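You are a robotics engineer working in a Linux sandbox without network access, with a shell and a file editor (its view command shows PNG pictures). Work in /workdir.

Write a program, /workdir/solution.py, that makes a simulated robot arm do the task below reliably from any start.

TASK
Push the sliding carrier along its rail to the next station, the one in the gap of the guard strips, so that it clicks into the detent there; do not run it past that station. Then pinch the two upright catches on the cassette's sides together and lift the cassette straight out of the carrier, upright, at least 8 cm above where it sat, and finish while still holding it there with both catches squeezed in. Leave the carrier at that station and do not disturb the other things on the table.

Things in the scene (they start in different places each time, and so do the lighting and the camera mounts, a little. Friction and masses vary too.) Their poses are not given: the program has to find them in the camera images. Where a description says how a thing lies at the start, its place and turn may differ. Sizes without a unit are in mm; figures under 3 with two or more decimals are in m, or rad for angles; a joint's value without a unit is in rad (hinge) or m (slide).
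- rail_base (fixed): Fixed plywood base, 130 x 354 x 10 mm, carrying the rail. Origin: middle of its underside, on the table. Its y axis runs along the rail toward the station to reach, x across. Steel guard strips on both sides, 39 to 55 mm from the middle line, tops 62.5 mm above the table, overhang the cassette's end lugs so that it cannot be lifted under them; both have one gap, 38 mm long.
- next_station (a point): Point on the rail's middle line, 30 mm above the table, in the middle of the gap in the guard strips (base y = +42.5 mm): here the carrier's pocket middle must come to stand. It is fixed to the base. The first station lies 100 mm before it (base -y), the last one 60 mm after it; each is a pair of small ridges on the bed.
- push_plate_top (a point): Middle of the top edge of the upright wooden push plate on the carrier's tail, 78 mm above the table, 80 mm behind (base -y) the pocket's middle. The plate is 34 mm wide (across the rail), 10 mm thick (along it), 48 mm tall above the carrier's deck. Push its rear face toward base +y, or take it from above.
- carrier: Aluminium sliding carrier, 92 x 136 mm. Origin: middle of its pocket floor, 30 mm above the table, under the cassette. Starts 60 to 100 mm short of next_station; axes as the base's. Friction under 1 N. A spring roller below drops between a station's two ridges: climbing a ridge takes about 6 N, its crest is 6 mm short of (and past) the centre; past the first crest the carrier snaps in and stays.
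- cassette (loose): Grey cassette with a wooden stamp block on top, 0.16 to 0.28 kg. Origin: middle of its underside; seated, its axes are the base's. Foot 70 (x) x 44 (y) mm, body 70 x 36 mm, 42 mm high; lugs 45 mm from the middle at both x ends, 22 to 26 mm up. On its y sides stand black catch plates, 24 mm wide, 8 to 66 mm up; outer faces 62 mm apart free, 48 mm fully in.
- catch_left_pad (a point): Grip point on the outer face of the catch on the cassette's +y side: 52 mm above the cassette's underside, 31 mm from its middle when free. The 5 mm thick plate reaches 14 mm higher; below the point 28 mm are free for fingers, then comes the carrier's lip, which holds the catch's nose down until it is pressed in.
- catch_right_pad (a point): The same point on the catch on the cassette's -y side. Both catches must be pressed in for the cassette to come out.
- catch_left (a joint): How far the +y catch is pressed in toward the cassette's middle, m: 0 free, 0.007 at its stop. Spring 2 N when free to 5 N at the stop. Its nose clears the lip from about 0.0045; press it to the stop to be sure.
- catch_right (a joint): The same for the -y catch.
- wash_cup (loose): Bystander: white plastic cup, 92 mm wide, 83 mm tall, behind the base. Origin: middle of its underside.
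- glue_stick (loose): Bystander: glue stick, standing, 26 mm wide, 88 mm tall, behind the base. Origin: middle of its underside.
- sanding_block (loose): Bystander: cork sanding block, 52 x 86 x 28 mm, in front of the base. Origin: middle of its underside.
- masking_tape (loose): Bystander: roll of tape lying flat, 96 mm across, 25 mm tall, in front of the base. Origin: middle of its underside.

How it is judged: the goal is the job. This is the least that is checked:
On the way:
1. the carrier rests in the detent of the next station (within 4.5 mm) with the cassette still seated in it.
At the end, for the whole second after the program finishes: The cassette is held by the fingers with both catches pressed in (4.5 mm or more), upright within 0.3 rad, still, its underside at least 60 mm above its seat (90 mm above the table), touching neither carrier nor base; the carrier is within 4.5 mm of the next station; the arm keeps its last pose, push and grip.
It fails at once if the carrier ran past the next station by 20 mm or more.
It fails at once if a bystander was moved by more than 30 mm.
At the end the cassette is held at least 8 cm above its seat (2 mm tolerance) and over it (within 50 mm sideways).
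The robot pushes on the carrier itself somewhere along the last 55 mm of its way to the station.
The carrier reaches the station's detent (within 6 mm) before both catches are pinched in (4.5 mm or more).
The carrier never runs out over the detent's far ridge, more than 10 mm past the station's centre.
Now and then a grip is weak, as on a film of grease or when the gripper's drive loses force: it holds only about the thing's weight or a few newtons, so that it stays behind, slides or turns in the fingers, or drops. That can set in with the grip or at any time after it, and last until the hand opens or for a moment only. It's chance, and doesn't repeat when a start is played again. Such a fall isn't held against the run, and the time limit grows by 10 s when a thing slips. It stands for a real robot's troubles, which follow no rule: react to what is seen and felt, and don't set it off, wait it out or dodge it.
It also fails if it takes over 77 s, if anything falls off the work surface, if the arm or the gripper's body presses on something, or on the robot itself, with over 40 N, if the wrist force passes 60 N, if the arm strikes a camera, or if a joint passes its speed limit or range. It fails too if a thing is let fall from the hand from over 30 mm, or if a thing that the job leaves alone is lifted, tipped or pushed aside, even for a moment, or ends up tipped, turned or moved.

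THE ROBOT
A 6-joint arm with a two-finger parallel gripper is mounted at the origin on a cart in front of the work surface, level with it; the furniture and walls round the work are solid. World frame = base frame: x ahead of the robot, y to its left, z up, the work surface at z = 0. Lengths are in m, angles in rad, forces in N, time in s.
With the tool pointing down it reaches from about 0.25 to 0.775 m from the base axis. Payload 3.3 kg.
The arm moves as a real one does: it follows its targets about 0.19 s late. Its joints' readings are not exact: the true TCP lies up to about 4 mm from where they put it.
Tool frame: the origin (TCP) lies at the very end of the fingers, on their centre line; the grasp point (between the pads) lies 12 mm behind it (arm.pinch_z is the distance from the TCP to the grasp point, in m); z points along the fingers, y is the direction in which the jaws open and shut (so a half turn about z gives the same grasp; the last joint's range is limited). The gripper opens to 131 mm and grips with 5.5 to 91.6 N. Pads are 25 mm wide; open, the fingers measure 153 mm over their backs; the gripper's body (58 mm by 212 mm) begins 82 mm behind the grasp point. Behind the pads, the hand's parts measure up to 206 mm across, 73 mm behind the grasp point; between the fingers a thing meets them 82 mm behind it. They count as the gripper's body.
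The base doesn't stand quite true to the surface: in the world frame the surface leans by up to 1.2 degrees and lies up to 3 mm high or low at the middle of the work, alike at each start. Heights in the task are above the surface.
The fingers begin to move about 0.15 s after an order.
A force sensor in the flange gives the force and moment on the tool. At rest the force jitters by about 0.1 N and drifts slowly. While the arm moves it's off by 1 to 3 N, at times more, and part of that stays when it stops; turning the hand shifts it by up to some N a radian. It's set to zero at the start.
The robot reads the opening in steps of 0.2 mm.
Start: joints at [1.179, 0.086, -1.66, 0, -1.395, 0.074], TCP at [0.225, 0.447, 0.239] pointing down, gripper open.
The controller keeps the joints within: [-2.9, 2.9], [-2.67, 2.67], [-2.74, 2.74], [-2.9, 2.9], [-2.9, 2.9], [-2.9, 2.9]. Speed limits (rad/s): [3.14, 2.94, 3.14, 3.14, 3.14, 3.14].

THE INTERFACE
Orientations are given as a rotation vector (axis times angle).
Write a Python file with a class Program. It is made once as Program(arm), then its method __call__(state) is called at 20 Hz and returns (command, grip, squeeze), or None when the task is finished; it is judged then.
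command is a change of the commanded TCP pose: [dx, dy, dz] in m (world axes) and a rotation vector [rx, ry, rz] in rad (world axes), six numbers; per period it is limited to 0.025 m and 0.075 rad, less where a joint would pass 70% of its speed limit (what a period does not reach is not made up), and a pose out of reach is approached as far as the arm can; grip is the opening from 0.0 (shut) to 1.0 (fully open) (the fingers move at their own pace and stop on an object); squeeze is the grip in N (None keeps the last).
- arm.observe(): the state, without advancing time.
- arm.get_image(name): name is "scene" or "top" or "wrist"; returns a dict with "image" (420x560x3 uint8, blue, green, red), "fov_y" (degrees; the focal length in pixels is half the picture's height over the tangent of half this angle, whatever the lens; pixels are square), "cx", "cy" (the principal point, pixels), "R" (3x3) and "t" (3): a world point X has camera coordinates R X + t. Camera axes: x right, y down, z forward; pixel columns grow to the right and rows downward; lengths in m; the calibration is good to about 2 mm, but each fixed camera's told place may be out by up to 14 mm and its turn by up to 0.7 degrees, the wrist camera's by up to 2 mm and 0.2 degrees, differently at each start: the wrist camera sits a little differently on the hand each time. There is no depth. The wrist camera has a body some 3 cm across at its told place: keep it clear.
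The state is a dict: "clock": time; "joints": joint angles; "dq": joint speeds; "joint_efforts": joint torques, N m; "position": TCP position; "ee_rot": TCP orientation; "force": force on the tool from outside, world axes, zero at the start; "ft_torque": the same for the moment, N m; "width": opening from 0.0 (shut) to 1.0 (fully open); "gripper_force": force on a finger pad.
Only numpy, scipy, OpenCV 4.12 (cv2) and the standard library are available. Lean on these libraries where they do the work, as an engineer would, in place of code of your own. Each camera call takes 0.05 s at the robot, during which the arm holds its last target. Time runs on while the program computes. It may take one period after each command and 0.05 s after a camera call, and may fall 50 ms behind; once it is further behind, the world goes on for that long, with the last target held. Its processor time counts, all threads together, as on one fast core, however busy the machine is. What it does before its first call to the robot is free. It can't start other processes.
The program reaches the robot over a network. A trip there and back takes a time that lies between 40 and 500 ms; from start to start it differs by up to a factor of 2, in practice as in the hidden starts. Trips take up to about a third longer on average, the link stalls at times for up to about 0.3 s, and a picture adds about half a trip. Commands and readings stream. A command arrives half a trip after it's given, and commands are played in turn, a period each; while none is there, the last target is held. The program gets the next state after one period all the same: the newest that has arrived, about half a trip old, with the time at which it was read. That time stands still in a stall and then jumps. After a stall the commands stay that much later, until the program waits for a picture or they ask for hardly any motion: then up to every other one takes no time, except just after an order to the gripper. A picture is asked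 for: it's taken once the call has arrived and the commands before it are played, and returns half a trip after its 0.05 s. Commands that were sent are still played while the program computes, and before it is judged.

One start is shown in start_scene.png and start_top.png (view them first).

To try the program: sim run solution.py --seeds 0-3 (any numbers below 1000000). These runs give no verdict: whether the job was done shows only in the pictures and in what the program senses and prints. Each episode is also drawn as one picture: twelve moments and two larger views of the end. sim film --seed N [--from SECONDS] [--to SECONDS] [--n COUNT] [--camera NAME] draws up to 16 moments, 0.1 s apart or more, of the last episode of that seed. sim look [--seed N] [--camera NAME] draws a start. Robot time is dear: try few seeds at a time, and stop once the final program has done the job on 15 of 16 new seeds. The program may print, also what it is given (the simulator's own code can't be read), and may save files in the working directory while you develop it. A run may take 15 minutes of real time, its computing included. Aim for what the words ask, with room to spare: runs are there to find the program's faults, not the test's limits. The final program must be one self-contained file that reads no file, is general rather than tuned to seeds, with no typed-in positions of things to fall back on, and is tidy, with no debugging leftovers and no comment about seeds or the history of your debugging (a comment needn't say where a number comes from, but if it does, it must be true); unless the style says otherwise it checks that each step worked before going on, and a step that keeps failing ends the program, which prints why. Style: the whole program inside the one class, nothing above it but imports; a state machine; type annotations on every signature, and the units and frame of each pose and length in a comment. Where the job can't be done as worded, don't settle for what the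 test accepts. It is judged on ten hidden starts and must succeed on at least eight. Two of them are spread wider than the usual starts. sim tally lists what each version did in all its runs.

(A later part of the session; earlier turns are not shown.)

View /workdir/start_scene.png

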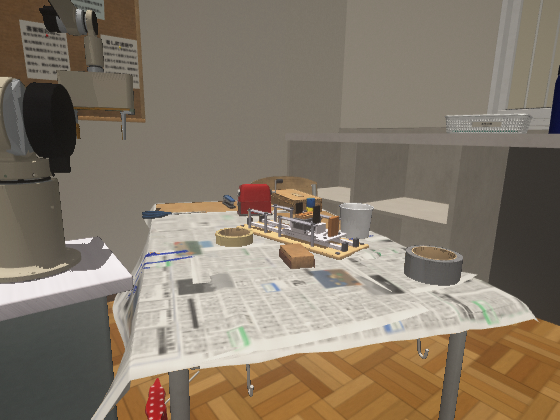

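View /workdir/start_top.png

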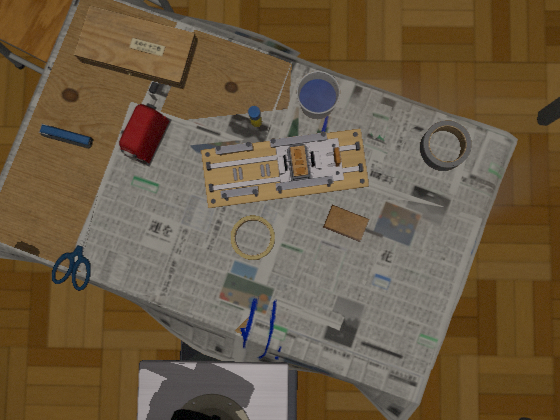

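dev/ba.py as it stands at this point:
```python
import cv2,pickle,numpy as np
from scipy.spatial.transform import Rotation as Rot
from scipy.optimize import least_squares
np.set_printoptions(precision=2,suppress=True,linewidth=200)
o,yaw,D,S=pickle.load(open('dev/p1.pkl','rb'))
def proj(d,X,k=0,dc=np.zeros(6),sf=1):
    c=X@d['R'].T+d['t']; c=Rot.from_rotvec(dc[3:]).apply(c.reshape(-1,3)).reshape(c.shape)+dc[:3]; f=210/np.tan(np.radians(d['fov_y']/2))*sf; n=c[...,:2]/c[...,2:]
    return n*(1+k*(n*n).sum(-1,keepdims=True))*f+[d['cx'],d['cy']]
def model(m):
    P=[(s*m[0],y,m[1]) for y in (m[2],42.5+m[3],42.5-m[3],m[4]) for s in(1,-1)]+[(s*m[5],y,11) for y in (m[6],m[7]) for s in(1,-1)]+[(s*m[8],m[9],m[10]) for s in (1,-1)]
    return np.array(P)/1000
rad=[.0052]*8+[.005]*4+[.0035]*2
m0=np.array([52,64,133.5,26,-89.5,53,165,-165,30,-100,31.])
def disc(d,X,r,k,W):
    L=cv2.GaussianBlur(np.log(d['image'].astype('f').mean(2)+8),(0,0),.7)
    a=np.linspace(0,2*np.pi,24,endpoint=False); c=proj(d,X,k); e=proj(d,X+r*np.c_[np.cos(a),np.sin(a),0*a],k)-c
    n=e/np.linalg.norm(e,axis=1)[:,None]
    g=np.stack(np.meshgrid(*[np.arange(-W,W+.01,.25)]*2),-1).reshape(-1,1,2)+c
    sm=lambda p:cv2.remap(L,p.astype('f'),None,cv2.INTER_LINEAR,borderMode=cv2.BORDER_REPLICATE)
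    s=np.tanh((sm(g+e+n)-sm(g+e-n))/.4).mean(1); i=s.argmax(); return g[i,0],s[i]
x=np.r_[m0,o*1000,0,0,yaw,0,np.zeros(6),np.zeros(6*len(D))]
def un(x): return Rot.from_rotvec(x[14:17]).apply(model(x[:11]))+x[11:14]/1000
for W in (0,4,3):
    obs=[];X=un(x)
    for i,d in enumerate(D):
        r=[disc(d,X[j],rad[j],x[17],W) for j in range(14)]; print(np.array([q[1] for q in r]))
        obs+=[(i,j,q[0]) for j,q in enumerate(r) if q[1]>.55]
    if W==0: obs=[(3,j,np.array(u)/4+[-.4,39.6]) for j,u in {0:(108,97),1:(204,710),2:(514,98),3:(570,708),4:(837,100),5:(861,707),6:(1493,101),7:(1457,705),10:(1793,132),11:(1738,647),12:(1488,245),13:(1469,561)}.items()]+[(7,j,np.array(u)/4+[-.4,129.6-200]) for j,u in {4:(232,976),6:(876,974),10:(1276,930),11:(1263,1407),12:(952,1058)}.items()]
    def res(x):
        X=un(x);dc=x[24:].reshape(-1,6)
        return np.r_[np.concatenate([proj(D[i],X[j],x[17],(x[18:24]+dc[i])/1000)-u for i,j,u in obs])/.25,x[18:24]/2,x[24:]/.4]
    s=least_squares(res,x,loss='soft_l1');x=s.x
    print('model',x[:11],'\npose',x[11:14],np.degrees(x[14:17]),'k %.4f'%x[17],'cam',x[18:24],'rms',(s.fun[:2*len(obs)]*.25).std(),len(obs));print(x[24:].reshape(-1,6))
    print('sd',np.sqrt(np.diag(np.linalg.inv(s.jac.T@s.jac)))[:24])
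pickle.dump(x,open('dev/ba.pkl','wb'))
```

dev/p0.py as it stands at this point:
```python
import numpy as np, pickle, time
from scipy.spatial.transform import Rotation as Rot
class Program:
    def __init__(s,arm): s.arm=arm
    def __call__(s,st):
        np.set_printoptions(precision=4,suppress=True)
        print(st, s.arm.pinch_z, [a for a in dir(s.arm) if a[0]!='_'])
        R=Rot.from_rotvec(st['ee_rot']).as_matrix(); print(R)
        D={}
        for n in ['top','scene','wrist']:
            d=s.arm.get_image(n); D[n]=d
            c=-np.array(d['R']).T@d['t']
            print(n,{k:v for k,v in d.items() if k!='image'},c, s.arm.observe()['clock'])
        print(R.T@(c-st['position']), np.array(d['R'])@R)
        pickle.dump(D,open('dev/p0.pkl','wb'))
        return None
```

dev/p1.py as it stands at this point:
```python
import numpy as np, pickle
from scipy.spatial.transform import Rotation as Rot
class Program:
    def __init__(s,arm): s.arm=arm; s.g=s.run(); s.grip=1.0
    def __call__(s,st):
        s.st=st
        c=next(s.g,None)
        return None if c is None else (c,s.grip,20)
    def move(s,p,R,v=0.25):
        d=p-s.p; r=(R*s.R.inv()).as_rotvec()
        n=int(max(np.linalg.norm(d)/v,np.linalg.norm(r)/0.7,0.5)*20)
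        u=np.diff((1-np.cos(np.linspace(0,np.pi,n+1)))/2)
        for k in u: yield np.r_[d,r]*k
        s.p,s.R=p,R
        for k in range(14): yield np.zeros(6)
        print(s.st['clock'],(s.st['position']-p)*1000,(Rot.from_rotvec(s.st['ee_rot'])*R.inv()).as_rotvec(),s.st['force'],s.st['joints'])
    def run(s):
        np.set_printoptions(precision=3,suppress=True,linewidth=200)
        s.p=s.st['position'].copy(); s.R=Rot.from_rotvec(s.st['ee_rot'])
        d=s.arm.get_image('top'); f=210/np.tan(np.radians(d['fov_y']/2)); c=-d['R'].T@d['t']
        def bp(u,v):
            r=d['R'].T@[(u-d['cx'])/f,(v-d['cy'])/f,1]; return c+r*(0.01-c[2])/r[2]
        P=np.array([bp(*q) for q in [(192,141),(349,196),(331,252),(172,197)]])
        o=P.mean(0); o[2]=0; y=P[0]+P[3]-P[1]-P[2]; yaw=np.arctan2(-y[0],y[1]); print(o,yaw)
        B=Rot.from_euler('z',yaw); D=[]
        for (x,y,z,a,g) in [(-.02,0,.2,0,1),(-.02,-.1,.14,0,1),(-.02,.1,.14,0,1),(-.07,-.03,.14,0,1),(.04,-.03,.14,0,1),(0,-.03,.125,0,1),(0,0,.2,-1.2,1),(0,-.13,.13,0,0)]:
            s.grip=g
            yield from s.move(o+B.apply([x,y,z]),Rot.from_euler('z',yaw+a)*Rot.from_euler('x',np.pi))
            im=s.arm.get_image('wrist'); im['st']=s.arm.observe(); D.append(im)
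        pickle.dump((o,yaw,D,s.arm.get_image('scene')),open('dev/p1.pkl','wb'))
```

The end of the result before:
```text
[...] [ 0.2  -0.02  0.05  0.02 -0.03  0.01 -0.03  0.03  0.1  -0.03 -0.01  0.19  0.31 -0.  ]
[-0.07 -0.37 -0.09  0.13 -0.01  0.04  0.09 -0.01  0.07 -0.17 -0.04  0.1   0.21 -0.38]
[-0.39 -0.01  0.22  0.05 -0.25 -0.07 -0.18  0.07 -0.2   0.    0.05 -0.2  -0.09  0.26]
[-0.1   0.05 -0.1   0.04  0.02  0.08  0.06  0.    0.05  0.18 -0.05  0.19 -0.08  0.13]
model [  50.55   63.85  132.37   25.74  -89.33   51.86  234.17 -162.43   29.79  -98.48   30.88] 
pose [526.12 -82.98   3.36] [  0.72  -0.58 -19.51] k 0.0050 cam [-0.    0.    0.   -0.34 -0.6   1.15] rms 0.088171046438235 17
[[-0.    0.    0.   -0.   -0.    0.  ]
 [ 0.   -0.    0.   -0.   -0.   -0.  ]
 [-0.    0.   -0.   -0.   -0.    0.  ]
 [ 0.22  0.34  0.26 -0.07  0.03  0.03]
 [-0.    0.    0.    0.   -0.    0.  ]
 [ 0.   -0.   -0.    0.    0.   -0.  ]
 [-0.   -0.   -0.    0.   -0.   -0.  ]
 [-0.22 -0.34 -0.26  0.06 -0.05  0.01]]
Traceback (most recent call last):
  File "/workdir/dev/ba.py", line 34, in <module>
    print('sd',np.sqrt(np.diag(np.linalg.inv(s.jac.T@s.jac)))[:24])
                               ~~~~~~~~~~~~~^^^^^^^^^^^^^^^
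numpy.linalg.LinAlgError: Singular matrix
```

```bash
cd /workdir; sed -i 's|x\[24:\]/.4\]|x[24:]/.4,(x[6]-163)/3]|' dev/ba.py; python3 dev/ba.py | tail -20
```

```text
sd [0.11 0.33 0.22 0.07 0.29 0.13 0.34 0.46 0.09 0.31 0.34 0.43 0.45 2.19 0.   0.   0.   0.   0.68 0.8  1.98 1.65 1.77 2.25]
[0.73 0.19 0.57 0.82 0.65 0.83 0.81 0.82 0.49 0.83 0.88 0.87 0.9  0.9 ]
[-0.03 -0.    0.63  0.79  0.81  0.11  0.81  0.83  0.24  0.24  0.81  0.9   0.91  0.62]
[0.58 0.81 0.51 0.78 0.65 0.88 0.59 0.85 0.68 0.84 0.04 0.   0.89 0.57]
[0.79 0.81 0.72 0.81 0.78 0.88 0.79 0.89 0.33 0.37 0.81 0.87 0.89 0.91]
[0.76 0.02 0.72 0.04 0.84 0.03 0.82 0.04 0.73 0.04 0.83 0.39 0.26 0.87]
[0.67 0.1  0.62 0.32 0.8  0.49 0.81 0.44 0.59 0.84 0.8  0.05 0.87 0.91]
[0.26 0.04 0.76 0.84 0.87 0.83 0.8  0.88 0.28 0.03 0.79 0.85 0.9  0.91]
[0.13 0.19 0.16 0.49 0.77 0.6  0.8  0.2  0.19 0.04 0.82 0.85 0.91 0.34]
model [  50.81   63.03  132.57   25.84  -89.38   51.76  162.25 -162.02   29.77  -98.32   31.09] 
pose [527.79 -82.55   4.19] [  0.57  -0.89 -19.43] k -0.0004 cam [ 1.22  1.16  0.25 -1.   -1.64  3.45] rms 0.18453662168929882 76
[[ 0.01  0.27  0.16 -0.09 -0.03  0.05]
 [-0.02 -0.1  -0.06  0.05 -0.08 -0.03]
 [ 0.1   0.14  0.2  -0.11  0.02 -0.25]
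 [ 0.18  0.17  0.2  -0.08  0.09 -0.  ]
 [-0.16 -0.08 -0.37  0.03 -0.04  0.06]
 [ 0.01 -0.1  -0.16  0.03 -0.04  0.14]
 [-0.01  0.06 -0.01  0.01 -0.03  0.1 ]
 [-0.05 -0.34 -0.01  0.12  0.05 -0.03]]
sd [0.11 0.33 0.22 0.07 0.28 0.12 0.34 0.46 0.1  0.31 0.34 0.43 0.45 2.19 0.   0.   0.   0.   0.66 0.8  1.99 1.61 1.68 2.25]
```

```bash
cd /workdir; cat > dev/tri.py <<'E'
exec(open('dev/ba.py').read().split('def disc')[0])
x=pickle.load(open('dev/ba.pkl','rb'));dc=x[24:].reshape(-1,6)
for n,a,b in [('blk++',(971,229),(362,1103)),('blk+-',(1158,229),(543,1101)),('blk-+',(979,609),(400,1449)),('blk--',(1155,609),(571,1447)),
 ('r1',(1016,273),(405,1146)),('r1',(1103,274),(490,1146)),('r1',(1017,401),(415,1261)),('r1',(1102,401),(500,1261)),
 ('r2',(1012,421),(414,1281)),('r2',(1114,421),(517,1281)),('r2',(1013,475),(419,1331)),('r2',(1114,475),(520,1331)),
 ('r3',(1005,514),(419,1365)),('r3',(1126,514),(538,1365)),('r3',(1007,599),(426,1440)),('r3',(1125,599),(542,1440)),
 ('catch+',(864,513),(220,1403)),('catch+',(859,362),(201,1270)),('screw',(1488,245),(952,1058))]:
    def r(p):
        X=Rot.from_rotvec(x[14:17]).apply(p/1000)+x[11:14]/1000
        return np.r_[proj(D[3],X,0,(x[18:24]+dc[3])/1000)-(np.array(a)/4+[-.4,39.6]),proj(D[7],X,0,(x[18:24]+dc[7])/1000)-(np.array(b)/4+[-.4,-70.4])]
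    s=least_squares(r,[0,-20,80.]);print(n,s.x,s.fun)
E
python3 dev/tri.py; for s in $(seq 6 25); do sim look --seed $s --camera top >/dev/null; done; ls pics; python3 -c "
import cv2,numpy as np,glob
F=sorted(glob.glob('pics/look_*'),key=lambda f:int(f[10:-4]))[7:]
I=[cv2.imread(f)[60:340,100:480] for f in F]
cv2.imwrite('m.png',np.vstack([np.hstack(I[i:i+5]) for i in range(0,20,5)]))"
```

View /workdir/m.png

```text
blk++ [30.47 -4.93 69.59] [-0.04 -0.06  0.04  0.06]
blk+- [ 30.65 -34.8   69.86] [-0.19 -0.27  0.2   0.28]
blk-+ [-30.94  -4.99  71.6 ] [-0.2  -0.29  0.21  0.3 ]
blk-- [-30.82 -34.68  71.74] [-0.33 -0.48  0.34  0.5 ]
r1 [ 23.67 -12.13  71.71] [-0.06 -0.09  0.06  0.09]
r1 [ 23.57 -26.03  71.65] [-0.1  -0.14  0.1   0.15]
r1 [  3.74 -11.91  72.4 ] [-0.25 -0.36  0.26  0.37]
r1 [  3.64 -25.83  71.99] [-0.15 -0.22  0.16  0.23]
r2 [  0.34 -11.17  72.26] [-0.06 -0.08  0.06  0.09]
r2 [  0.15 -27.97  71.48] [ 0.1   0.14 -0.1  -0.14]
r2 [ -8.4  -11.24  72.81] [-0.04 -0.06  0.05  0.07]
r2 [ -8.56 -27.95  72.32] [ 0.07  0.1  -0.07 -0.1 ]
r3 [-15.11  -9.79  71.36] [ 0.04  0.06 -0.04 -0.06]
r3 [-15.17 -30.    71.34] [ 0.09  0.13 -0.09 -0.14]
r3 [-29.18  -9.75  71.78] [-0.21 -0.3   0.22  0.31]
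r3 [-29.25 -29.71  71.78] [-0.16 -0.24  0.17  0.24]
catch+ [-11.6   10.3   94.66] [-0.22 -0.32  0.23  0.33]
catch+ [10.47 10.02 94.74] [-0.01 -0.01  0.01  0.01]
screw [ 29.74 -98.42  29.92] [-0.02 -0.04  0.03  0.04]
film_2_0.png
look_1.png
look_10.png
look_11.png
look_12.png
look_13.png
look_14.png
look_15.png
look_16.png
look_17.png
look_18.png
look_19.png
look_2.png
look_20.png
look_21.png
look_22.png
look_23.png
look_24.png
look_25.png
look_26.png
look_27.png
look_3.png
look_4.png
look_5.png
look_6.png
look_7.png
look_8.png
look_9.png
```

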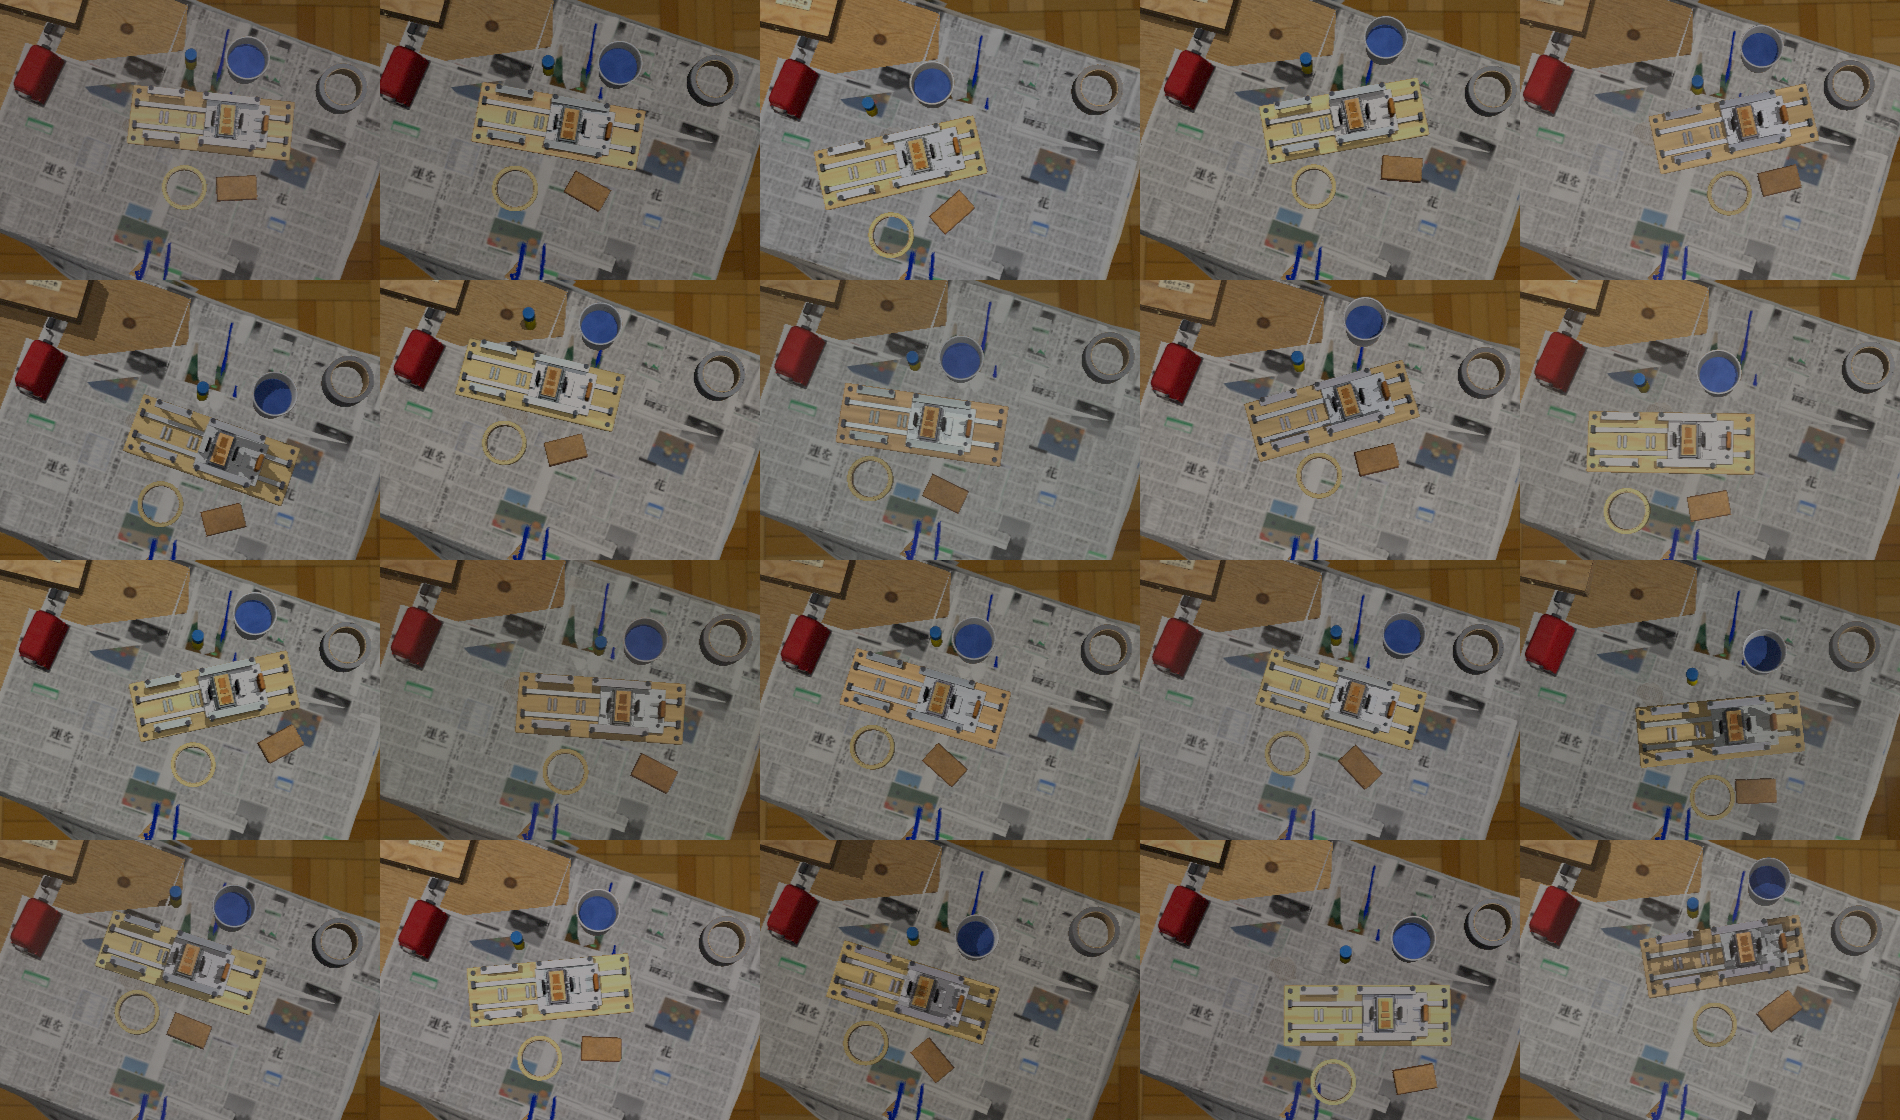

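```bash
cd /workdir; cat > solution.py <<'E'
from collections.abc import Callable, Generator
from typing import Any

import cv2
import numpy as np
from scipy.ndimage import map_coordinates
from scipy.optimize import differential_evolution, least_squares
from scipy.spatial.transform import Rotation


class Program:
    """Pushes the carrier into the next detent, then pinches the cassette and lifts it out.

    States: find_base -> survey -> push -> check_station -> approach -> pinch -> lift.
    A poor grip leads through put_back -> release -> find_cassette to a new approach.
    Each state is a generator that yields one command a period and returns the next state.

    Units are m, rad, s and N. A pose is a 4x4 matrix from a thing's frame to the world,
    unless its comment names another frame. Frames:
      world     the robot's base frame, z up
      base      middle of the rail base's underside, y along the rail, z up
      cassette  middle of its underside, catches on the y sides, z up
      tool      the TCP, z along the fingers, y along the jaws' travel
    """

    class Failure(Exception):
        """A step cannot be completed; the message says why."""

    State = Generator[np.ndarray, None, str | None]  # returns the next state, None when done
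    Motion = Generator[np.ndarray, None, bool]  # returns False if it was cut short
    View = dict[str, Any]  # a picture with its calibration and feature images

    # Rail base (m, base frame). The dark screw heads on posts and board are its landmarks.
    STATION_Y = 0.0425
    SEAT_Z = 0.030
    BOARD_Z = 0.010
    HEADS = np.array(
        [(x, y, 0.0633) for y in (0.133, 0.0685, 0.0165, -0.090) for x in (0.051, -0.051)]
        + [(x, y, 0.011) for y in (0.1627, -0.1627) for x in (0.052, -0.052)])
    HEAD_RADIUS = 0.0051

    # Carrier (m, base axes, y from the pocket's middle, z from the table).
    CARRIER_SCREWS = np.array([(0.030, -0.0785, 0.031), (-0.030, -0.0785, 0.031)])
    CARRIER_SCREW_RADIUS = 0.0035
    PLATE_REAR_Y = -0.085
    STATION_TOLERANCE = 0.003

    # Cassette (m, cassette frame). Rectangles on its top are (x from, x to, half width in y).
    TOP_Z = 0.042
    BLOCK = (-0.031, 0.031, 0.015)
    STAMPS = ((0.004, 0.024, 0.007), (-0.0085, 0.0003, 0.0085), (-0.029, -0.015, 0.010))
    GRIP_Z = 0.035  # height of the TCP when pinching

    # Hand (m, N).
    FULL_OPENING = 0.131
    APPROACH_OPENING = 0.090
    PINCHED_OPENING = (0.044, 0.0505)  # range in which both catches are in far enough
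    FINGER_BACK = 0.0093  # from the TCP to the back of a shut finger, where it meets the plate
    SQUEEZE = 30.0
    SOFT_SQUEEZE = 12.0

    # Motion (heights in m, base frame).
    PERIOD = 0.05  # s
    PUSH_Z = 0.058
    CLEAR_Z = 0.135
    LIFT_STAGES = (0.020, 0.100)  # the cassette's underside above its seat
    MAX_TRIES = {"survey": 3, "push": 4, "approach": 5, "find_cassette": 6}

    def __init__(self, arm: Any) -> None:
        cv2.setNumThreads(1)
        self.arm = arm
        self.reading: dict[str, Any] = {}
        self.target = np.eye(4)  # commanded tool pose
        self.opening = self.FULL_OPENING  # commanded, m
        self.squeeze = self.SQUEEZE  # commanded, N
        self.tare = np.zeros(3)  # wrist force without contact, N, world axes
        self.camera_shift = 0.0  # correction to the wrist camera's x coordinates, m
        self.candidates: list[np.ndarray] = []  # rough base poses, best first
        self.base = np.eye(4)  # base pose
        self.cassette = np.eye(4)  # cassette pose where it rests
        self.in_hand = np.eye(4)  # cassette pose in the tool frame
        self.carrier_y = 0.0  # the pocket's middle, m, base frame
        self.push_extra = 0.0  # added to the push after it fell short, m
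        self.base_views: list[Program.View] = []
        self.machine = self.run()

    def __call__(self, state: dict[str, Any]) -> tuple[np.ndarray, float, float] | None:
        self.reading = state
        command = next(self.machine, None)
        if command is None:
            return None
        return command, self.opening / self.FULL_OPENING, self.squeeze

    def run(self) -> Generator[np.ndarray, None, None]:
        """Steps through the states until the job is done or a step keeps failing."""
        self.target = self.tool()
        tries: dict[str, int] = {}
        name = "find_base"
        try:
            while name is not None:
                tries[name] = tries.get(name, 0) + 1
                if tries[name] > self.MAX_TRIES.get(name, np.inf):
                    raise self.Failure(f"no success after {tries[name] - 1} tries")
                name = yield from getattr(self, name)()
            self.report("done: holding the cassette above its seat")
        except self.Failure as failure:
            self.report(f"giving up in {name}: {failure}")

    def report(self, message: str) -> None:
        print(f"{self.reading['clock']:5.1f} s  {message}")

    # ------------------------------------------------------------------ states

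    def find_base(self) -> State:
        """Finds the rail base roughly in the top camera's picture."""
        self.candidates = self.match_board(self.look("top"))
        if not self.candidates:
            raise self.Failure("the top camera does not show the rail base")
        self.opening = 0.0
        yield from self.hold(self.PERIOD)
        return "survey"

    def survey(self) -> State:
        """Measures the base and the carrier from two wrist camera views."""
        if not self.candidates:
            raise self.Failure("the wrist camera does not show the rail base")
        self.base = self.candidates.pop(0)
        yield from self.move(self.over_base(-0.07, 0.05, 0.22), 0.40, settle=False)
        self.base_views = []
        for y in (0.03, -0.05):
            yield from self.move(self.over_base(-0.07, y, 0.15), 0.15)
            self.base_views.append(self.look("wrist"))
        self.centre_camera_on_fingers(self.base_views)
        self.search_heads(self.base_views)
        if not self.fit_base(self.base_views):
            self.report("the base's screw heads are not where the top camera suggested")
            return "survey"
        self.carrier_y = self.locate_carrier(self.base_views)
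        self.report(f"carrier {1000 * (self.STATION_Y - self.carrier_y):.1f} mm before the station")
        return "push"

    def push(self) -> State:
        """Pushes the plate's rear face with shut fingers until the detent takes the carrier."""
        behind = self.PLATE_REAR_Y - self.FINGER_BACK  # TCP from the pocket, m, base y
        start = self.carrier_y + behind - 0.012
        end = self.STATION_Y + behind - 0.001 + self.push_extra
        self.opening, self.squeeze = 0.0, self.SQUEEZE
        yield from self.move(self.over_base(0.0, start, self.CLEAR_Z), 0.20)
        yield from self.wait_for_fingers()
        self.zero_force()
        free = yield from self.move(self.over_base(0.0, start, self.PUSH_Z), 0.08, self.blocked)
        if free and start < end - 0.02:
            free = yield from self.move(
                self.over_base(0.0, end - 0.02, self.PUSH_Z), 0.04, self.blocked, settle=False)
        if free:
            free = yield from self.move(self.over_base(0.0, end, self.PUSH_Z), 0.015, self.blocked)
        if not free:
            self.report("the push met too much resistance")
        yield from self.move(self.shifted(self.target, y=-0.008), 0.04, settle=False)
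        yield from self.rise(self.CLEAR_Z)
        return "check_station"

    def check_station(self) -> State:
        """Checks by sight that the carrier rests in the detent."""
        self.opening = self.APPROACH_OPENING
        yield from self.move(self.over_base(-0.07, self.STATION_Y - 0.02, self.CLEAR_Z), 0.20)
        view = self.look("wrist")
        if not self.fit_base([self.base_views[0], view]):
            raise self.Failure("lost sight of the rail base")
        self.carrier_y = self.locate_carrier([view])
        error = self.carrier_y - self.STATION_Y
        self.report(f"carrier {1000 * error:+.1f} mm from the station")
        if error > self.STATION_TOLERANCE:
            raise self.Failure("the carrier stands past the station")
        if error < -self.STATION_TOLERANCE:
            self.push_extra += 0.0015
            return "push"
        self.cassette = self.above_seat(0.0)
        return "approach"

    def approach(self) -> State:
        """Lowers the open fingers on either side of the catches."""
        self.opening = self.APPROACH_OPENING
        yield from self.move(self.hand_pose(self.cassette, (0.0, 0.0, self.GRIP_Z + 0.055)), 0.15)
        self.zero_force()
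        grasp = self.hand_pose(self.cassette, (0.0, 0.0, self.GRIP_Z))
        if not (yield from self.move(grasp, 0.05, self.touched)):
            self.report("the fingers met something on the way down")
            return "release"
        self.in_hand = np.linalg.inv(grasp) @ self.cassette
        return "pinch"

    def pinch(self) -> State:
        """Squeezes both catches to their stops."""
        self.opening, self.squeeze = 0.0, self.SQUEEZE
        yield from self.wait_for_fingers()
        if self.pinch_lost():
            self.report(f"the catches are not pressed in: opening {1000 * self.width():.1f} mm")
            return "release"
        return "lift"

    def lift(self) -> State:
        """Lifts straight up, first just clear of the lips, checking that the cassette follows."""
        gripped = self.in_hand
        rest = (np.linalg.inv(self.base) @ self.cassette)[2, 3] - self.SEAT_Z  # m above the seat
        goals = (self.shifted(self.target, z=self.LIFT_STAGES[0]),
                 self.above_seat(max(self.LIFT_STAGES[1], rest + 0.05)) @ np.linalg.inv(gripped))
        self.zero_force()
        for goal, speed in zip(goals, (0.03, 0.08)):
            moved = yield from self.move(goal, speed, self.lift_failing)
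            seen = self.locate_in_hand(gripped)
            if seen is None or self.width() < self.PINCHED_OPENING[0]:
                self.report("the cassette is no longer in the fingers")
                return "release"
            self.in_hand = seen
            slide, turn = self.separation(gripped @ self.pose((0.0, 0.0, self.TOP_Z)),
                                          seen @ self.pose((0.0, 0.0, self.TOP_Z)))
            self.report(f"grip: slid {1000 * slide:.1f} mm, turned {turn:.2f} rad, "
                        f"opening {1000 * self.width():.1f} mm")
            if not moved or self.pinch_lost() or slide > 0.005 or turn > 0.15:
                return "put_back"
        return None

    def put_back(self) -> State:
        """Lowers a poorly held cassette onto its seat, so that it can be gripped afresh."""
        to_tool = np.linalg.inv(self.in_hand)
        height = (np.linalg.inv(self.base) @ self.target @ self.in_hand)[2, 3] - self.SEAT_Z
        if height > 0.035:
            yield from self.move(self.above_seat(0.030) @ to_tool, 0.10)
        if height > 0.003:
            self.squeeze = self.SOFT_SQUEEZE
            self.zero_force()
            yield from self.move(self.above_seat(0.002) @ to_tool, 0.02, self.touched)
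        return "release"

    def release(self) -> State:
        """Opens the fingers and withdraws upward."""
        self.opening = self.APPROACH_OPENING
        yield from self.wait_for_fingers()
        yield from self.rise(self.CLEAR_Z + 0.025)
        return "find_cassette"

    def find_cassette(self) -> State:
        """Measures where the cassette came to rest."""
        views = []
        for y in (0.04, -0.04):
            yield from self.move(
                self.over_base(-0.06, self.STATION_Y + y, self.CLEAR_Z + 0.025), 0.20)
            views.append(self.look("wrist"))
        found = self.locate_at_rest(views)
        if found is None:
            self.report("the cassette is not seen standing on the carrier")
            return "find_cassette"
        self.cassette = found
        return "approach"

    # ------------------------------------------------------------------ motion and touch

    def move(self, goal: np.ndarray, speed: float, stop: Callable[[], bool] | None = None,
             settle: bool = True) -> Motion:
        """Moves the tool straight to the pose `goal` at up to `speed` (m/s), or until `stop()`."""
        turn = Rotation.from_matrix(goal[:3, :3] @ self.target[:3, :3].T).as_rotvec()
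        change = np.r_[goal[:3, 3] - self.target[:3, 3], turn]
        duration = max(np.linalg.norm(change[:3]) / speed, np.linalg.norm(turn) / 0.8)
        shares = np.convolve(np.ones(int(duration / self.PERIOD) + 1), np.hanning(8)[1:-1])
        for share in shares / shares.sum():
            if stop is not None and stop():
                # Take back what was commanded ahead of the arm.
                yield from self.move(self.tool(), 0.20)
                return False
            step = share * change
            self.target[:3, 3] += step[:3]
            self.target[:3, :3] = Rotation.from_rotvec(step[3:]).as_matrix() @ self.target[:3, :3]
            yield step
        if settle:
            yield from self.settle()
        return stop is None or not stop()

    def settle(self) -> Motion:
        """Waits until the readings show the arm at rest at its target."""
        calm = 0
        for _ in range(40):
            yield np.zeros(6)
            distance, _ = self.separation(self.tool(), self.target)
            at_rest = distance < 0.003 and np.abs(self.reading["dq"]).max() < 0.006
            calm = calm + 1 if at_rest else 0
            if calm == 3:
                return True
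        return False

    def rise(self, height: float) -> Motion:
        """Raises the TCP along the base's z to at least `height` (m, base frame)."""
        missing = height - (np.linalg.inv(self.base) @ self.target)[2, 3]
        goal = self.shifted(self.target, z=max(missing, 0.0))
        return (yield from self.move(goal, 0.15, settle=False))

    def hold(self, seconds: float) -> Motion:
        for _ in range(round(seconds / self.PERIOD)):
            yield np.zeros(6)
        return True

    def wait_for_fingers(self) -> Motion:
        """Waits until the fingers have reached the ordered opening or stopped on something."""
        ordered = since = self.reading["clock"]
        last = self.width()
        while self.reading["clock"] < ordered + 4.0:
            now = self.reading["clock"]
            if abs(self.width() - last) > 0.0003:
                last, since = self.width(), now
            stopped = now > ordered + 1.0 and now > since + 0.25
            if stopped or abs(self.width() - self.opening) < 0.002:
                return True
            yield np.zeros(6)
        return False

    def width(self) -> float:
        """The measured opening, m."""
        return self.reading["width"] * self.FULL_OPENING

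    def zero_force(self) -> None:
        self.tare = np.array(self.reading["force"])

    def force(self) -> float:
        """The size of the wrist force since it was last zeroed, N."""
        return float(np.linalg.norm(self.reading["force"] - self.tare))

    def touched(self) -> bool:
        return self.force() > 8.0

    def blocked(self) -> bool:
        return self.force() > 18.0

    def pinch_lost(self) -> bool:
        return not self.PINCHED_OPENING[0] <= self.width() <= self.PINCHED_OPENING[1]

    def lift_failing(self) -> bool:
        return self.pinch_lost() or self.blocked()

    # ------------------------------------------------------------------ poses

    @staticmethod
    def pose(position: Any, rotvec: Any = (0.0, 0.0, 0.0)) -> np.ndarray:
        """A pose, or a stack of them, from positions (m) and rotation vectors (rad)."""
        matrix = np.tile(np.eye(4), np.shape(position)[:-1] + (1, 1))
        matrix[..., :3, :3] = Rotation.from_rotvec(np.array(rotvec)).as_matrix()
        matrix[..., :3, 3] = position
        return matrix

    @staticmethod
    def apply(pose: np.ndarray, points: np.ndarray) -> np.ndarray:
        """Points (m) of a thing's frame, carried by a pose or by each of a stack of poses."""
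        return points @ np.swapaxes(pose[..., :3, :3], -1, -2) + pose[..., None, :3, 3]

    @staticmethod
    def separation(first: np.ndarray, second: np.ndarray) -> tuple[float, float]:
        """Distance (m) and angle (rad) between two poses given in the same frame."""
        between = np.linalg.inv(first) @ second
        return (float(np.linalg.norm(between[:3, 3])),
                float(Rotation.from_matrix(between[:3, :3]).magnitude()))

    def tool(self) -> np.ndarray:
        """The measured tool pose."""
        return self.pose(self.reading["position"], self.reading["ee_rot"])

    def hand_pose(self, frame: np.ndarray, point: tuple[float, float, float]) -> np.ndarray:
        """Tool pose at `point` (m, in `frame`): down its z, jaws along its y, camera outward."""
        outward = frame[:2, 0] @ frame[:2, 3] > 0.0
        return frame @ self.pose(point, (np.pi, 0.0, 0.0) if outward else (0.0, np.pi, 0.0))

    def over_base(self, out: float, y: float, z: float) -> np.ndarray:
        """Tool pose at y, z (m, base frame), `out` m from the rail, away from the robot."""
        return self.hand_pose(self.base, (0.0, y, z)) @ self.pose((out, 0.0, 0.0))

    def above_seat(self, height: float) -> np.ndarray:
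        """The pose of a cassette `height` m above its seat."""
        return self.base @ self.pose((0.0, self.carrier_y, self.SEAT_Z + height))

    def shifted(self, pose: np.ndarray, y: float = 0.0, z: float = 0.0) -> np.ndarray:
        """`pose` moved by y and z (m, base axes)."""
        return self.pose(self.base[:3, :3] @ (0.0, y, z)) @ pose

    # ------------------------------------------------------------------ cameras

    def look(self, camera: str) -> View:
        """Takes a picture and adds feature images that shadows change little."""
        view = dict(self.arm.get_image(camera))
        self.reading = self.arm.observe()
        image = cv2.GaussianBlur(view["image"].astype(np.float32), (0, 0), 0.7)
        blue, green, red = cv2.split(image)
        grey = (blue + green + red) / 3.0
        view["on_wrist"] = camera == "wrist"
        view["focal"] = image.shape[0] / 2.0 / np.tan(np.radians(view["fov_y"]) / 2.0)  # pixels
        view["log"] = np.log(grey + 8.0)
        view["wood"] = (red - blue) / (red + blue + 12.0)
        view["black"] = np.clip(1.5 - grey / (0.15 * np.percentile(grey[::4, ::4], 75)), 0.0, 1.0)
        return view

    def project(self, view: View, points: np.ndarray) -> np.ndarray:
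        """Pixels (column, row) of points (m, world frame)."""
        shift = self.camera_shift if view["on_wrist"] else 0.0
        local = points @ np.transpose(view["R"]) + np.add(view["t"], (shift, 0.0, 0.0))
        return view["focal"] * local[..., :2] / local[..., 2:] + (view["cx"], view["cy"])

    @staticmethod
    def sample(image: np.ndarray, pixels: np.ndarray) -> np.ndarray:
        """An image's values at pixels (column, row)."""
        return map_coordinates(image, (pixels[..., 1], pixels[..., 0]), order=1, mode="nearest")

    def centre_camera_on_fingers(self, views: list[View]) -> None:
        """Corrects the wrist camera's place along the jaws' travel by the shut pads' stripe.

        The arm must still stand where the last of the views was taken.
        """
        across = np.linspace(-0.0075, 0.0075, 76)  # m, tool y
        y, z = np.meshgrid(across, np.linspace(-0.030, -0.008, 12))
        pad_edges = np.stack([np.full_like(y, 0.0125), y, z], axis=-1)  # m, tool frame
        pixels = self.project(views[-1], self.apply(self.tool(), pad_edges))
        profile = np.mean([self.sample(view["wood"], pixels) for view in views], axis=(0, 1))
        stripe = profile > (profile.min() + profile.max()) / 2.0
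        if np.ptp(profile) < 0.2 or stripe[0] or stripe[-1]:
            self.report("the pads are not seen clearly: keeping the wrist camera's told place")
            return
        self.camera_shift += across[stripe].mean() * (views[-1]["R"][0] @ self.tool()[:3, 1])

    # ------------------------------------------------------------------ seeing the base

    def match_board(self, view: View) -> list[np.ndarray]:
        """Rough base poses, best first, from the pattern of bare plywood seen from above."""
        cell = 0.004  # m
        x, y = np.mgrid[0.05:1.0:cell, -0.75:0.75:cell]  # m, world frame: reach plus a margin
        table = self.sample(cv2.GaussianBlur(np.clip(view["wood"], 0.0, 0.25), (0, 0), 1.0),
                            self.project(view, np.stack([x, y, np.full_like(x, self.BOARD_Z)], -1)))
        half = 50  # cells
        dx, dy = cell * np.mgrid[-half:half + 1, -half:half + 1]
        matches = []
        for yaw in np.radians(np.arange(-180.0, 180.0, 3.0)):
            across = np.abs(np.cos(yaw) * dx + np.sin(yaw) * dy)  # m, base frame
            along = np.cos(yaw) * dy - np.sin(yaw) * dx
            rails = np.abs(across - 0.023) < 0.005
            strips = (np.abs(across - 0.047) < 0.008) & (np.abs(along - 0.021) < 0.117)
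            carrier = (across < 0.046) & (np.abs(along + 0.06) < 0.06)
            wood = (across < 0.065) & (np.abs(along) < 0.177) & ~(rails | strips | carrier)
            rest = (across < 0.080) & (np.abs(along) < 0.190) & ~wood
            template = (wood / wood.sum() - rest / rest.sum()).astype(np.float32)
            _, score, _, (column, row) = cv2.minMaxLoc(
                cv2.matchTemplate(table, template, cv2.TM_CCORR))
            matches.append((score, x[row + half, 0], y[0, column + half], yaw))
        poses: list[np.ndarray] = []
        for score, middle_x, middle_y, yaw in sorted(matches, reverse=True):
            pose = self.pose((middle_x, middle_y, 0.0), (0.0, 0.0, yaw))
            gaps = [self.separation(pose, other) for other in poses]
            if score > 0.03 and all(distance > 0.05 or angle > 0.3 for distance, angle in gaps):
                poses.append(pose)
            if len(poses) == self.MAX_TRIES["survey"]:
                break
        return poses

    def rim(self, view: View, centre: np.ndarray, radius: float) -> tuple[np.ndarray, np.ndarray]:
        """A level disc (m, base frame) in the picture: its middle and its rim's offsets, pixels."""
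        angles = np.linspace(0.0, 2.0 * np.pi, 20, endpoint=False)
        circle = centre + radius * np.c_[np.cos(angles), np.sin(angles), np.zeros_like(angles)]
        pixels = self.project(view, self.apply(self.base, circle))
        return pixels.mean(axis=0), pixels - pixels.mean(axis=0)

    def disc_score(self, view: View, middles: np.ndarray, rim: np.ndarray) -> np.ndarray:
        """For each middle (pixels): 1 if the picture is darker inside the rim all the way round."""
        normal = rim / np.linalg.norm(rim, axis=-1, keepdims=True)
        edge = middles[..., None, :] + rim
        step = self.sample(view["log"], edge + normal) - self.sample(view["log"], edge - normal)
        return np.tanh(step / 0.3).mean(axis=-1)

    def search_heads(self, views: list[View]) -> None:
        """Moves the rough base pose to where its screw heads best fall on dark discs."""
        grid = np.mgrid[-0.042:0.043:0.003, -0.042:0.043:0.003, -0.006:0.007:0.006,
                        0:1, 0:1, -0.12:0.121:0.02].reshape(6, -1).T  # m and rad, base frame
        poses = self.base @ self.pose(grid[:, :3], grid[:, 3:])
        heads = self.apply(poses, self.HEADS)
        total = np.zeros(len(poses))
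        for view in views:
            height, width = view["log"].shape
            middles = np.stack(np.meshgrid(np.arange(0, width, 2), np.arange(0, height, 2)), -1)
            _, rim = self.rim(view, self.HEADS[:8].mean(axis=0), self.HEAD_RADIUS)
            discs = cv2.dilate(self.disc_score(view, middles, rim), np.ones((3, 3), np.uint8))
            total += self.sample(discs, self.project(view, heads) / 2.0).sum(axis=1)
        self.base = poses[total.argmax()]

    def fit_base(self, views: list[View]) -> bool:
        """Refines the base pose on its screw heads; False if too few of them agree."""
        def errors(change: np.ndarray) -> np.ndarray:
            pose = self.base @ self.pose(change[:3], change[3:])
            heads = self.apply(pose, self.HEADS)
            misses = [self.project(view, heads[index]) - pixel for view, index, pixel in found]
            return np.r_[np.concatenate(misses), 15.0 * pose[:2, 2]]  # the table is nearly level

        for reach in (7.0, 2.5):  # pixels
            offsets = reach * np.mgrid[-1:1:21j, -1:1:21j].reshape(2, -1).T
            found = []
            for view in views:
                for index, head in enumerate(self.HEADS):
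                    middle, rim = self.rim(view, head, self.HEAD_RADIUS)
                    scores = self.disc_score(view, middle + offsets, rim)
                    if scores.max() > 0.55:
                        found.append((view, index, middle + offsets[scores.argmax()]))
            if len(found) < 10:
                return False
            fit = least_squares(errors, np.zeros(6), loss="soft_l1", f_scale=0.4, x_scale=0.001)
            self.base = self.base @ self.pose(fit.x[:3], fit.x[3:])
        return bool((np.linalg.norm(fit.fun[:-2].reshape(-1, 2), axis=1) < 1.2).sum() >= 10)

    def locate_carrier(self, views: list[View]) -> float:
        """The pocket's place along the rail (m, base y), from the two screws in the deck."""
        places = np.arange(-0.075, 0.115, 0.0002)
        scores = []
        for view in views:
            for screw in self.CARRIER_SCREWS:
                track = self.apply(self.base, screw + np.outer(places, (0.0, 1.0, 0.0)))
                _, rim = self.rim(view, screw, self.CARRIER_SCREW_RADIUS)
                scores.append(self.disc_score(view, self.project(view, track), rim))
        score = np.mean(scores, axis=0)
        if score.max() < 0.4:
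            raise self.Failure("the carrier is not seen on the rail")
        return float(places[score.argmax()])

    # ------------------------------------------------------------------ seeing the cassette

    def fit_cassette(self, views: list[View], guess: np.ndarray,
                     bounds: list[tuple[float, float]], population: int
                     ) -> tuple[np.ndarray, float]:
        """The cassette pose that best explains the views, and its score (at most 1).

        `bounds` limit the shift (m) and the turn (rad) about the middle of the cassette's top,
        in the axes of the pose `guess`.
        """
        x, y = np.mgrid[-0.034:0.034:31j, -0.017:0.017:13j].reshape(2, -1)  # m, cassette frame
        jitter = np.random.default_rng(0).uniform(-0.001, 0.001, (2, x.size))
        x, y = x + jitter[0], y + jitter[1]
        top = np.c_[x, y, np.zeros_like(x)]
        pattern = np.zeros_like(x)
        for weight, (low, high, half) in zip((1.0, 0.5, 0.5, 0.5), (self.BLOCK, *self.STAMPS)):
            depth = np.min([x - low, high - x, half - np.abs(y)], axis=0)
            pattern += weight * np.clip(0.5 + depth / 0.0015, 0.0, 1.0)
        pattern = (pattern - pattern.mean()) / pattern.std()
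        origin = guess @ self.pose((0.0, 0.0, self.TOP_Z))

        def cost(changes: np.ndarray) -> np.ndarray:
            points = self.apply(origin @ self.pose(changes[:3].T, changes[3:].T), top)
            total = 0.0
            for view in views:
                wood = self.sample(view["wood"], self.project(view, points))
                total += (wood * pattern).mean(axis=1) / (wood.std(axis=1) + 0.01)
            return -total / len(views)

        best = differential_evolution(cost, bounds, popsize=population, maxiter=80, tol=0.003,
                                      recombination=0.9, vectorized=True, updating="deferred",
                                      polish=False, seed=0)
        pose = origin @ self.pose(best.x[:3], best.x[3:]) @ self.pose((0.0, 0.0, -self.TOP_Z))
        return pose, float(-best.fun)

    def locate_in_hand(self, gripped: np.ndarray) -> np.ndarray | None:
        """The cassette's pose in the tool frame, sought near the pose `gripped` (tool frame)."""
        view = self.look("wrist")
        bounds = [(-0.012, 0.012), (-0.003, 0.003), (-0.035, 0.005),
                  (0.0, 0.0), (-0.5, 0.5), (0.0, 0.0)]
        pose, score = self.fit_cassette([view], self.tool() @ gripped, bounds, 15)
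        return np.linalg.inv(self.tool()) @ pose if score > 0.6 else None

    def locate_at_rest(self, views: list[View]) -> np.ndarray | None:
        """The pose of the cassette in or on the carrier."""
        bounds = [(-0.03, 0.03), (-0.03, 0.03), (-0.005, 0.045),
                  (-0.6, 0.6), (-0.6, 0.6), (-0.5, 0.5)]
        pose, score = self.fit_cassette(views, self.above_seat(0.0), bounds, 20)
        return pose if score > 0.6 else None
E
cat > dev/log.py <<'E'

import pickle as _pk, time as _t
_Base=Program
class _Arm:
    def __init__(s,a,o): s.a=a; s.o=o
    def observe(s): return s.a.observe()
    def get_image(s,n):
        d=s.a.get_image(n); s.o.ims.append((n,dict(d),s.a.observe(),s.o.cur())); return d
class Program(_Base):
    def __init__(s,arm):
        s.ims=[];s.L=[];s.n=0;super().__init__(_Arm(arm,s))
    def cur(s):
        f=s.machine.gi_frame
        return f.f_locals.get('name') if f else None
    def fit_cassette(s,v,g,*a):
        t=_t.process_time();p,sc=super().fit_cassette(v,g,*a); d=np.linalg.inv(g)@p
        print('   fit',np.round(d[:3,3]*1000,1),np.round(Rotation.from_matrix(d[:3,:3]).as_rotvec(),2),round(sc,2),'cpu',round(_t.process_time()-t,2)); return p,sc
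    def hook(s,r): return r
    def __call__(s,st):
        r=super().__call__(st); s.L.append((s.cur(),st,s.target.copy(),s.opening))
        if r is None:
            n='dev/logs/%d_%d.pkl'%tuple(s.base[:2,3]*1000); print(n,'shift %.1f'%(s.camera_shift*1000),'tilt',np.degrees(s.base[:2,2]).round(2),'z %.1f'%(s.base[2,3]*1000))
            _pk.dump(dict(L=s.L,ims=s.ims,base=s.base,shift=s.camera_shift,cy=s.carrier_y),open(n,'wb')); return r
        return s.hook(r)
E
mkdir -p dev/logs; cat > dev/t0.py <<'E'
import sys,glob,pickle,time;sys.path.insert(0,'.')
from solution import *
np.set_printoptions(precision=3,suppress=True,linewidth=200)
class A:
    def get_image(s,n): return s.d
    def observe(s): return s.d.get('st',{'clock':0})
a=A();p=Program(a);T=pickle.load(open('dev/p0.pkl','rb'))['top'];O=[]
for i in [1,2,3,4,5]+list(range(8,28)):
    a.d=dict(T,image=cv2.imread(f'pics/look_{i}.png'));t=time.time();v=p.look('top');c=p.match_board(v);im=v['image']
    q=p.project(v,p.apply(c[0],p.HEADS))
    for u in q: cv2.circle(im,tuple(u.round().astype(int)),2,(0,0,255),-1)
    O.append(im[80:320,120:470])
    if i==1:c0=c[0];print(time.time()-t)
cv2.imwrite('m.png',np.vstack([np.hstack(O[i:i+5]) for i in range(0,25,5)]))
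o,y,D,S=pickle.load(open('dev/p1.pkl','rb'));V=[]
for d in D: a.d=d;V.append(p.look('wrist'))
p.centre_camera_on_fingers(V[7:]);print(p.camera_shift)
p.base=c0;W=[V[3],V[0]];t=time.time();p.search_heads(W);print(p.base[:3,3],time.time()-t,p.fit_base(W),p.base,time.time()-t);p.carrier_y=p.locate_carrier(W);print(p.carrier_y)
t=time.time();print(np.linalg.inv(p.above_seat(0))@p.locate_at_rest(W),time.time()-t)
E
python3 dev/t0.py
```

View /workdir/m.png

```text
0.12821364402770996
0.0006999997930462196
[ 0.524 -0.081  0.   ] 0.2667667865753174 True [[ 0.942  0.336 -0.013  0.526]
 [-0.336  0.942 -0.008 -0.082]
 [ 0.009  0.012  1.     0.003]
 [ 0.     0.     0.     1.   ]] 0.31137681007385254
-0.020399999999998433
[[ 0.999 -0.011  0.048 -0.002]
 [ 0.008  0.998  0.065 -0.002]
 [-0.049 -0.064  0.997  0.   ]
 [ 0.     0.     0.     1.   ]] 0.1351480484008789
```

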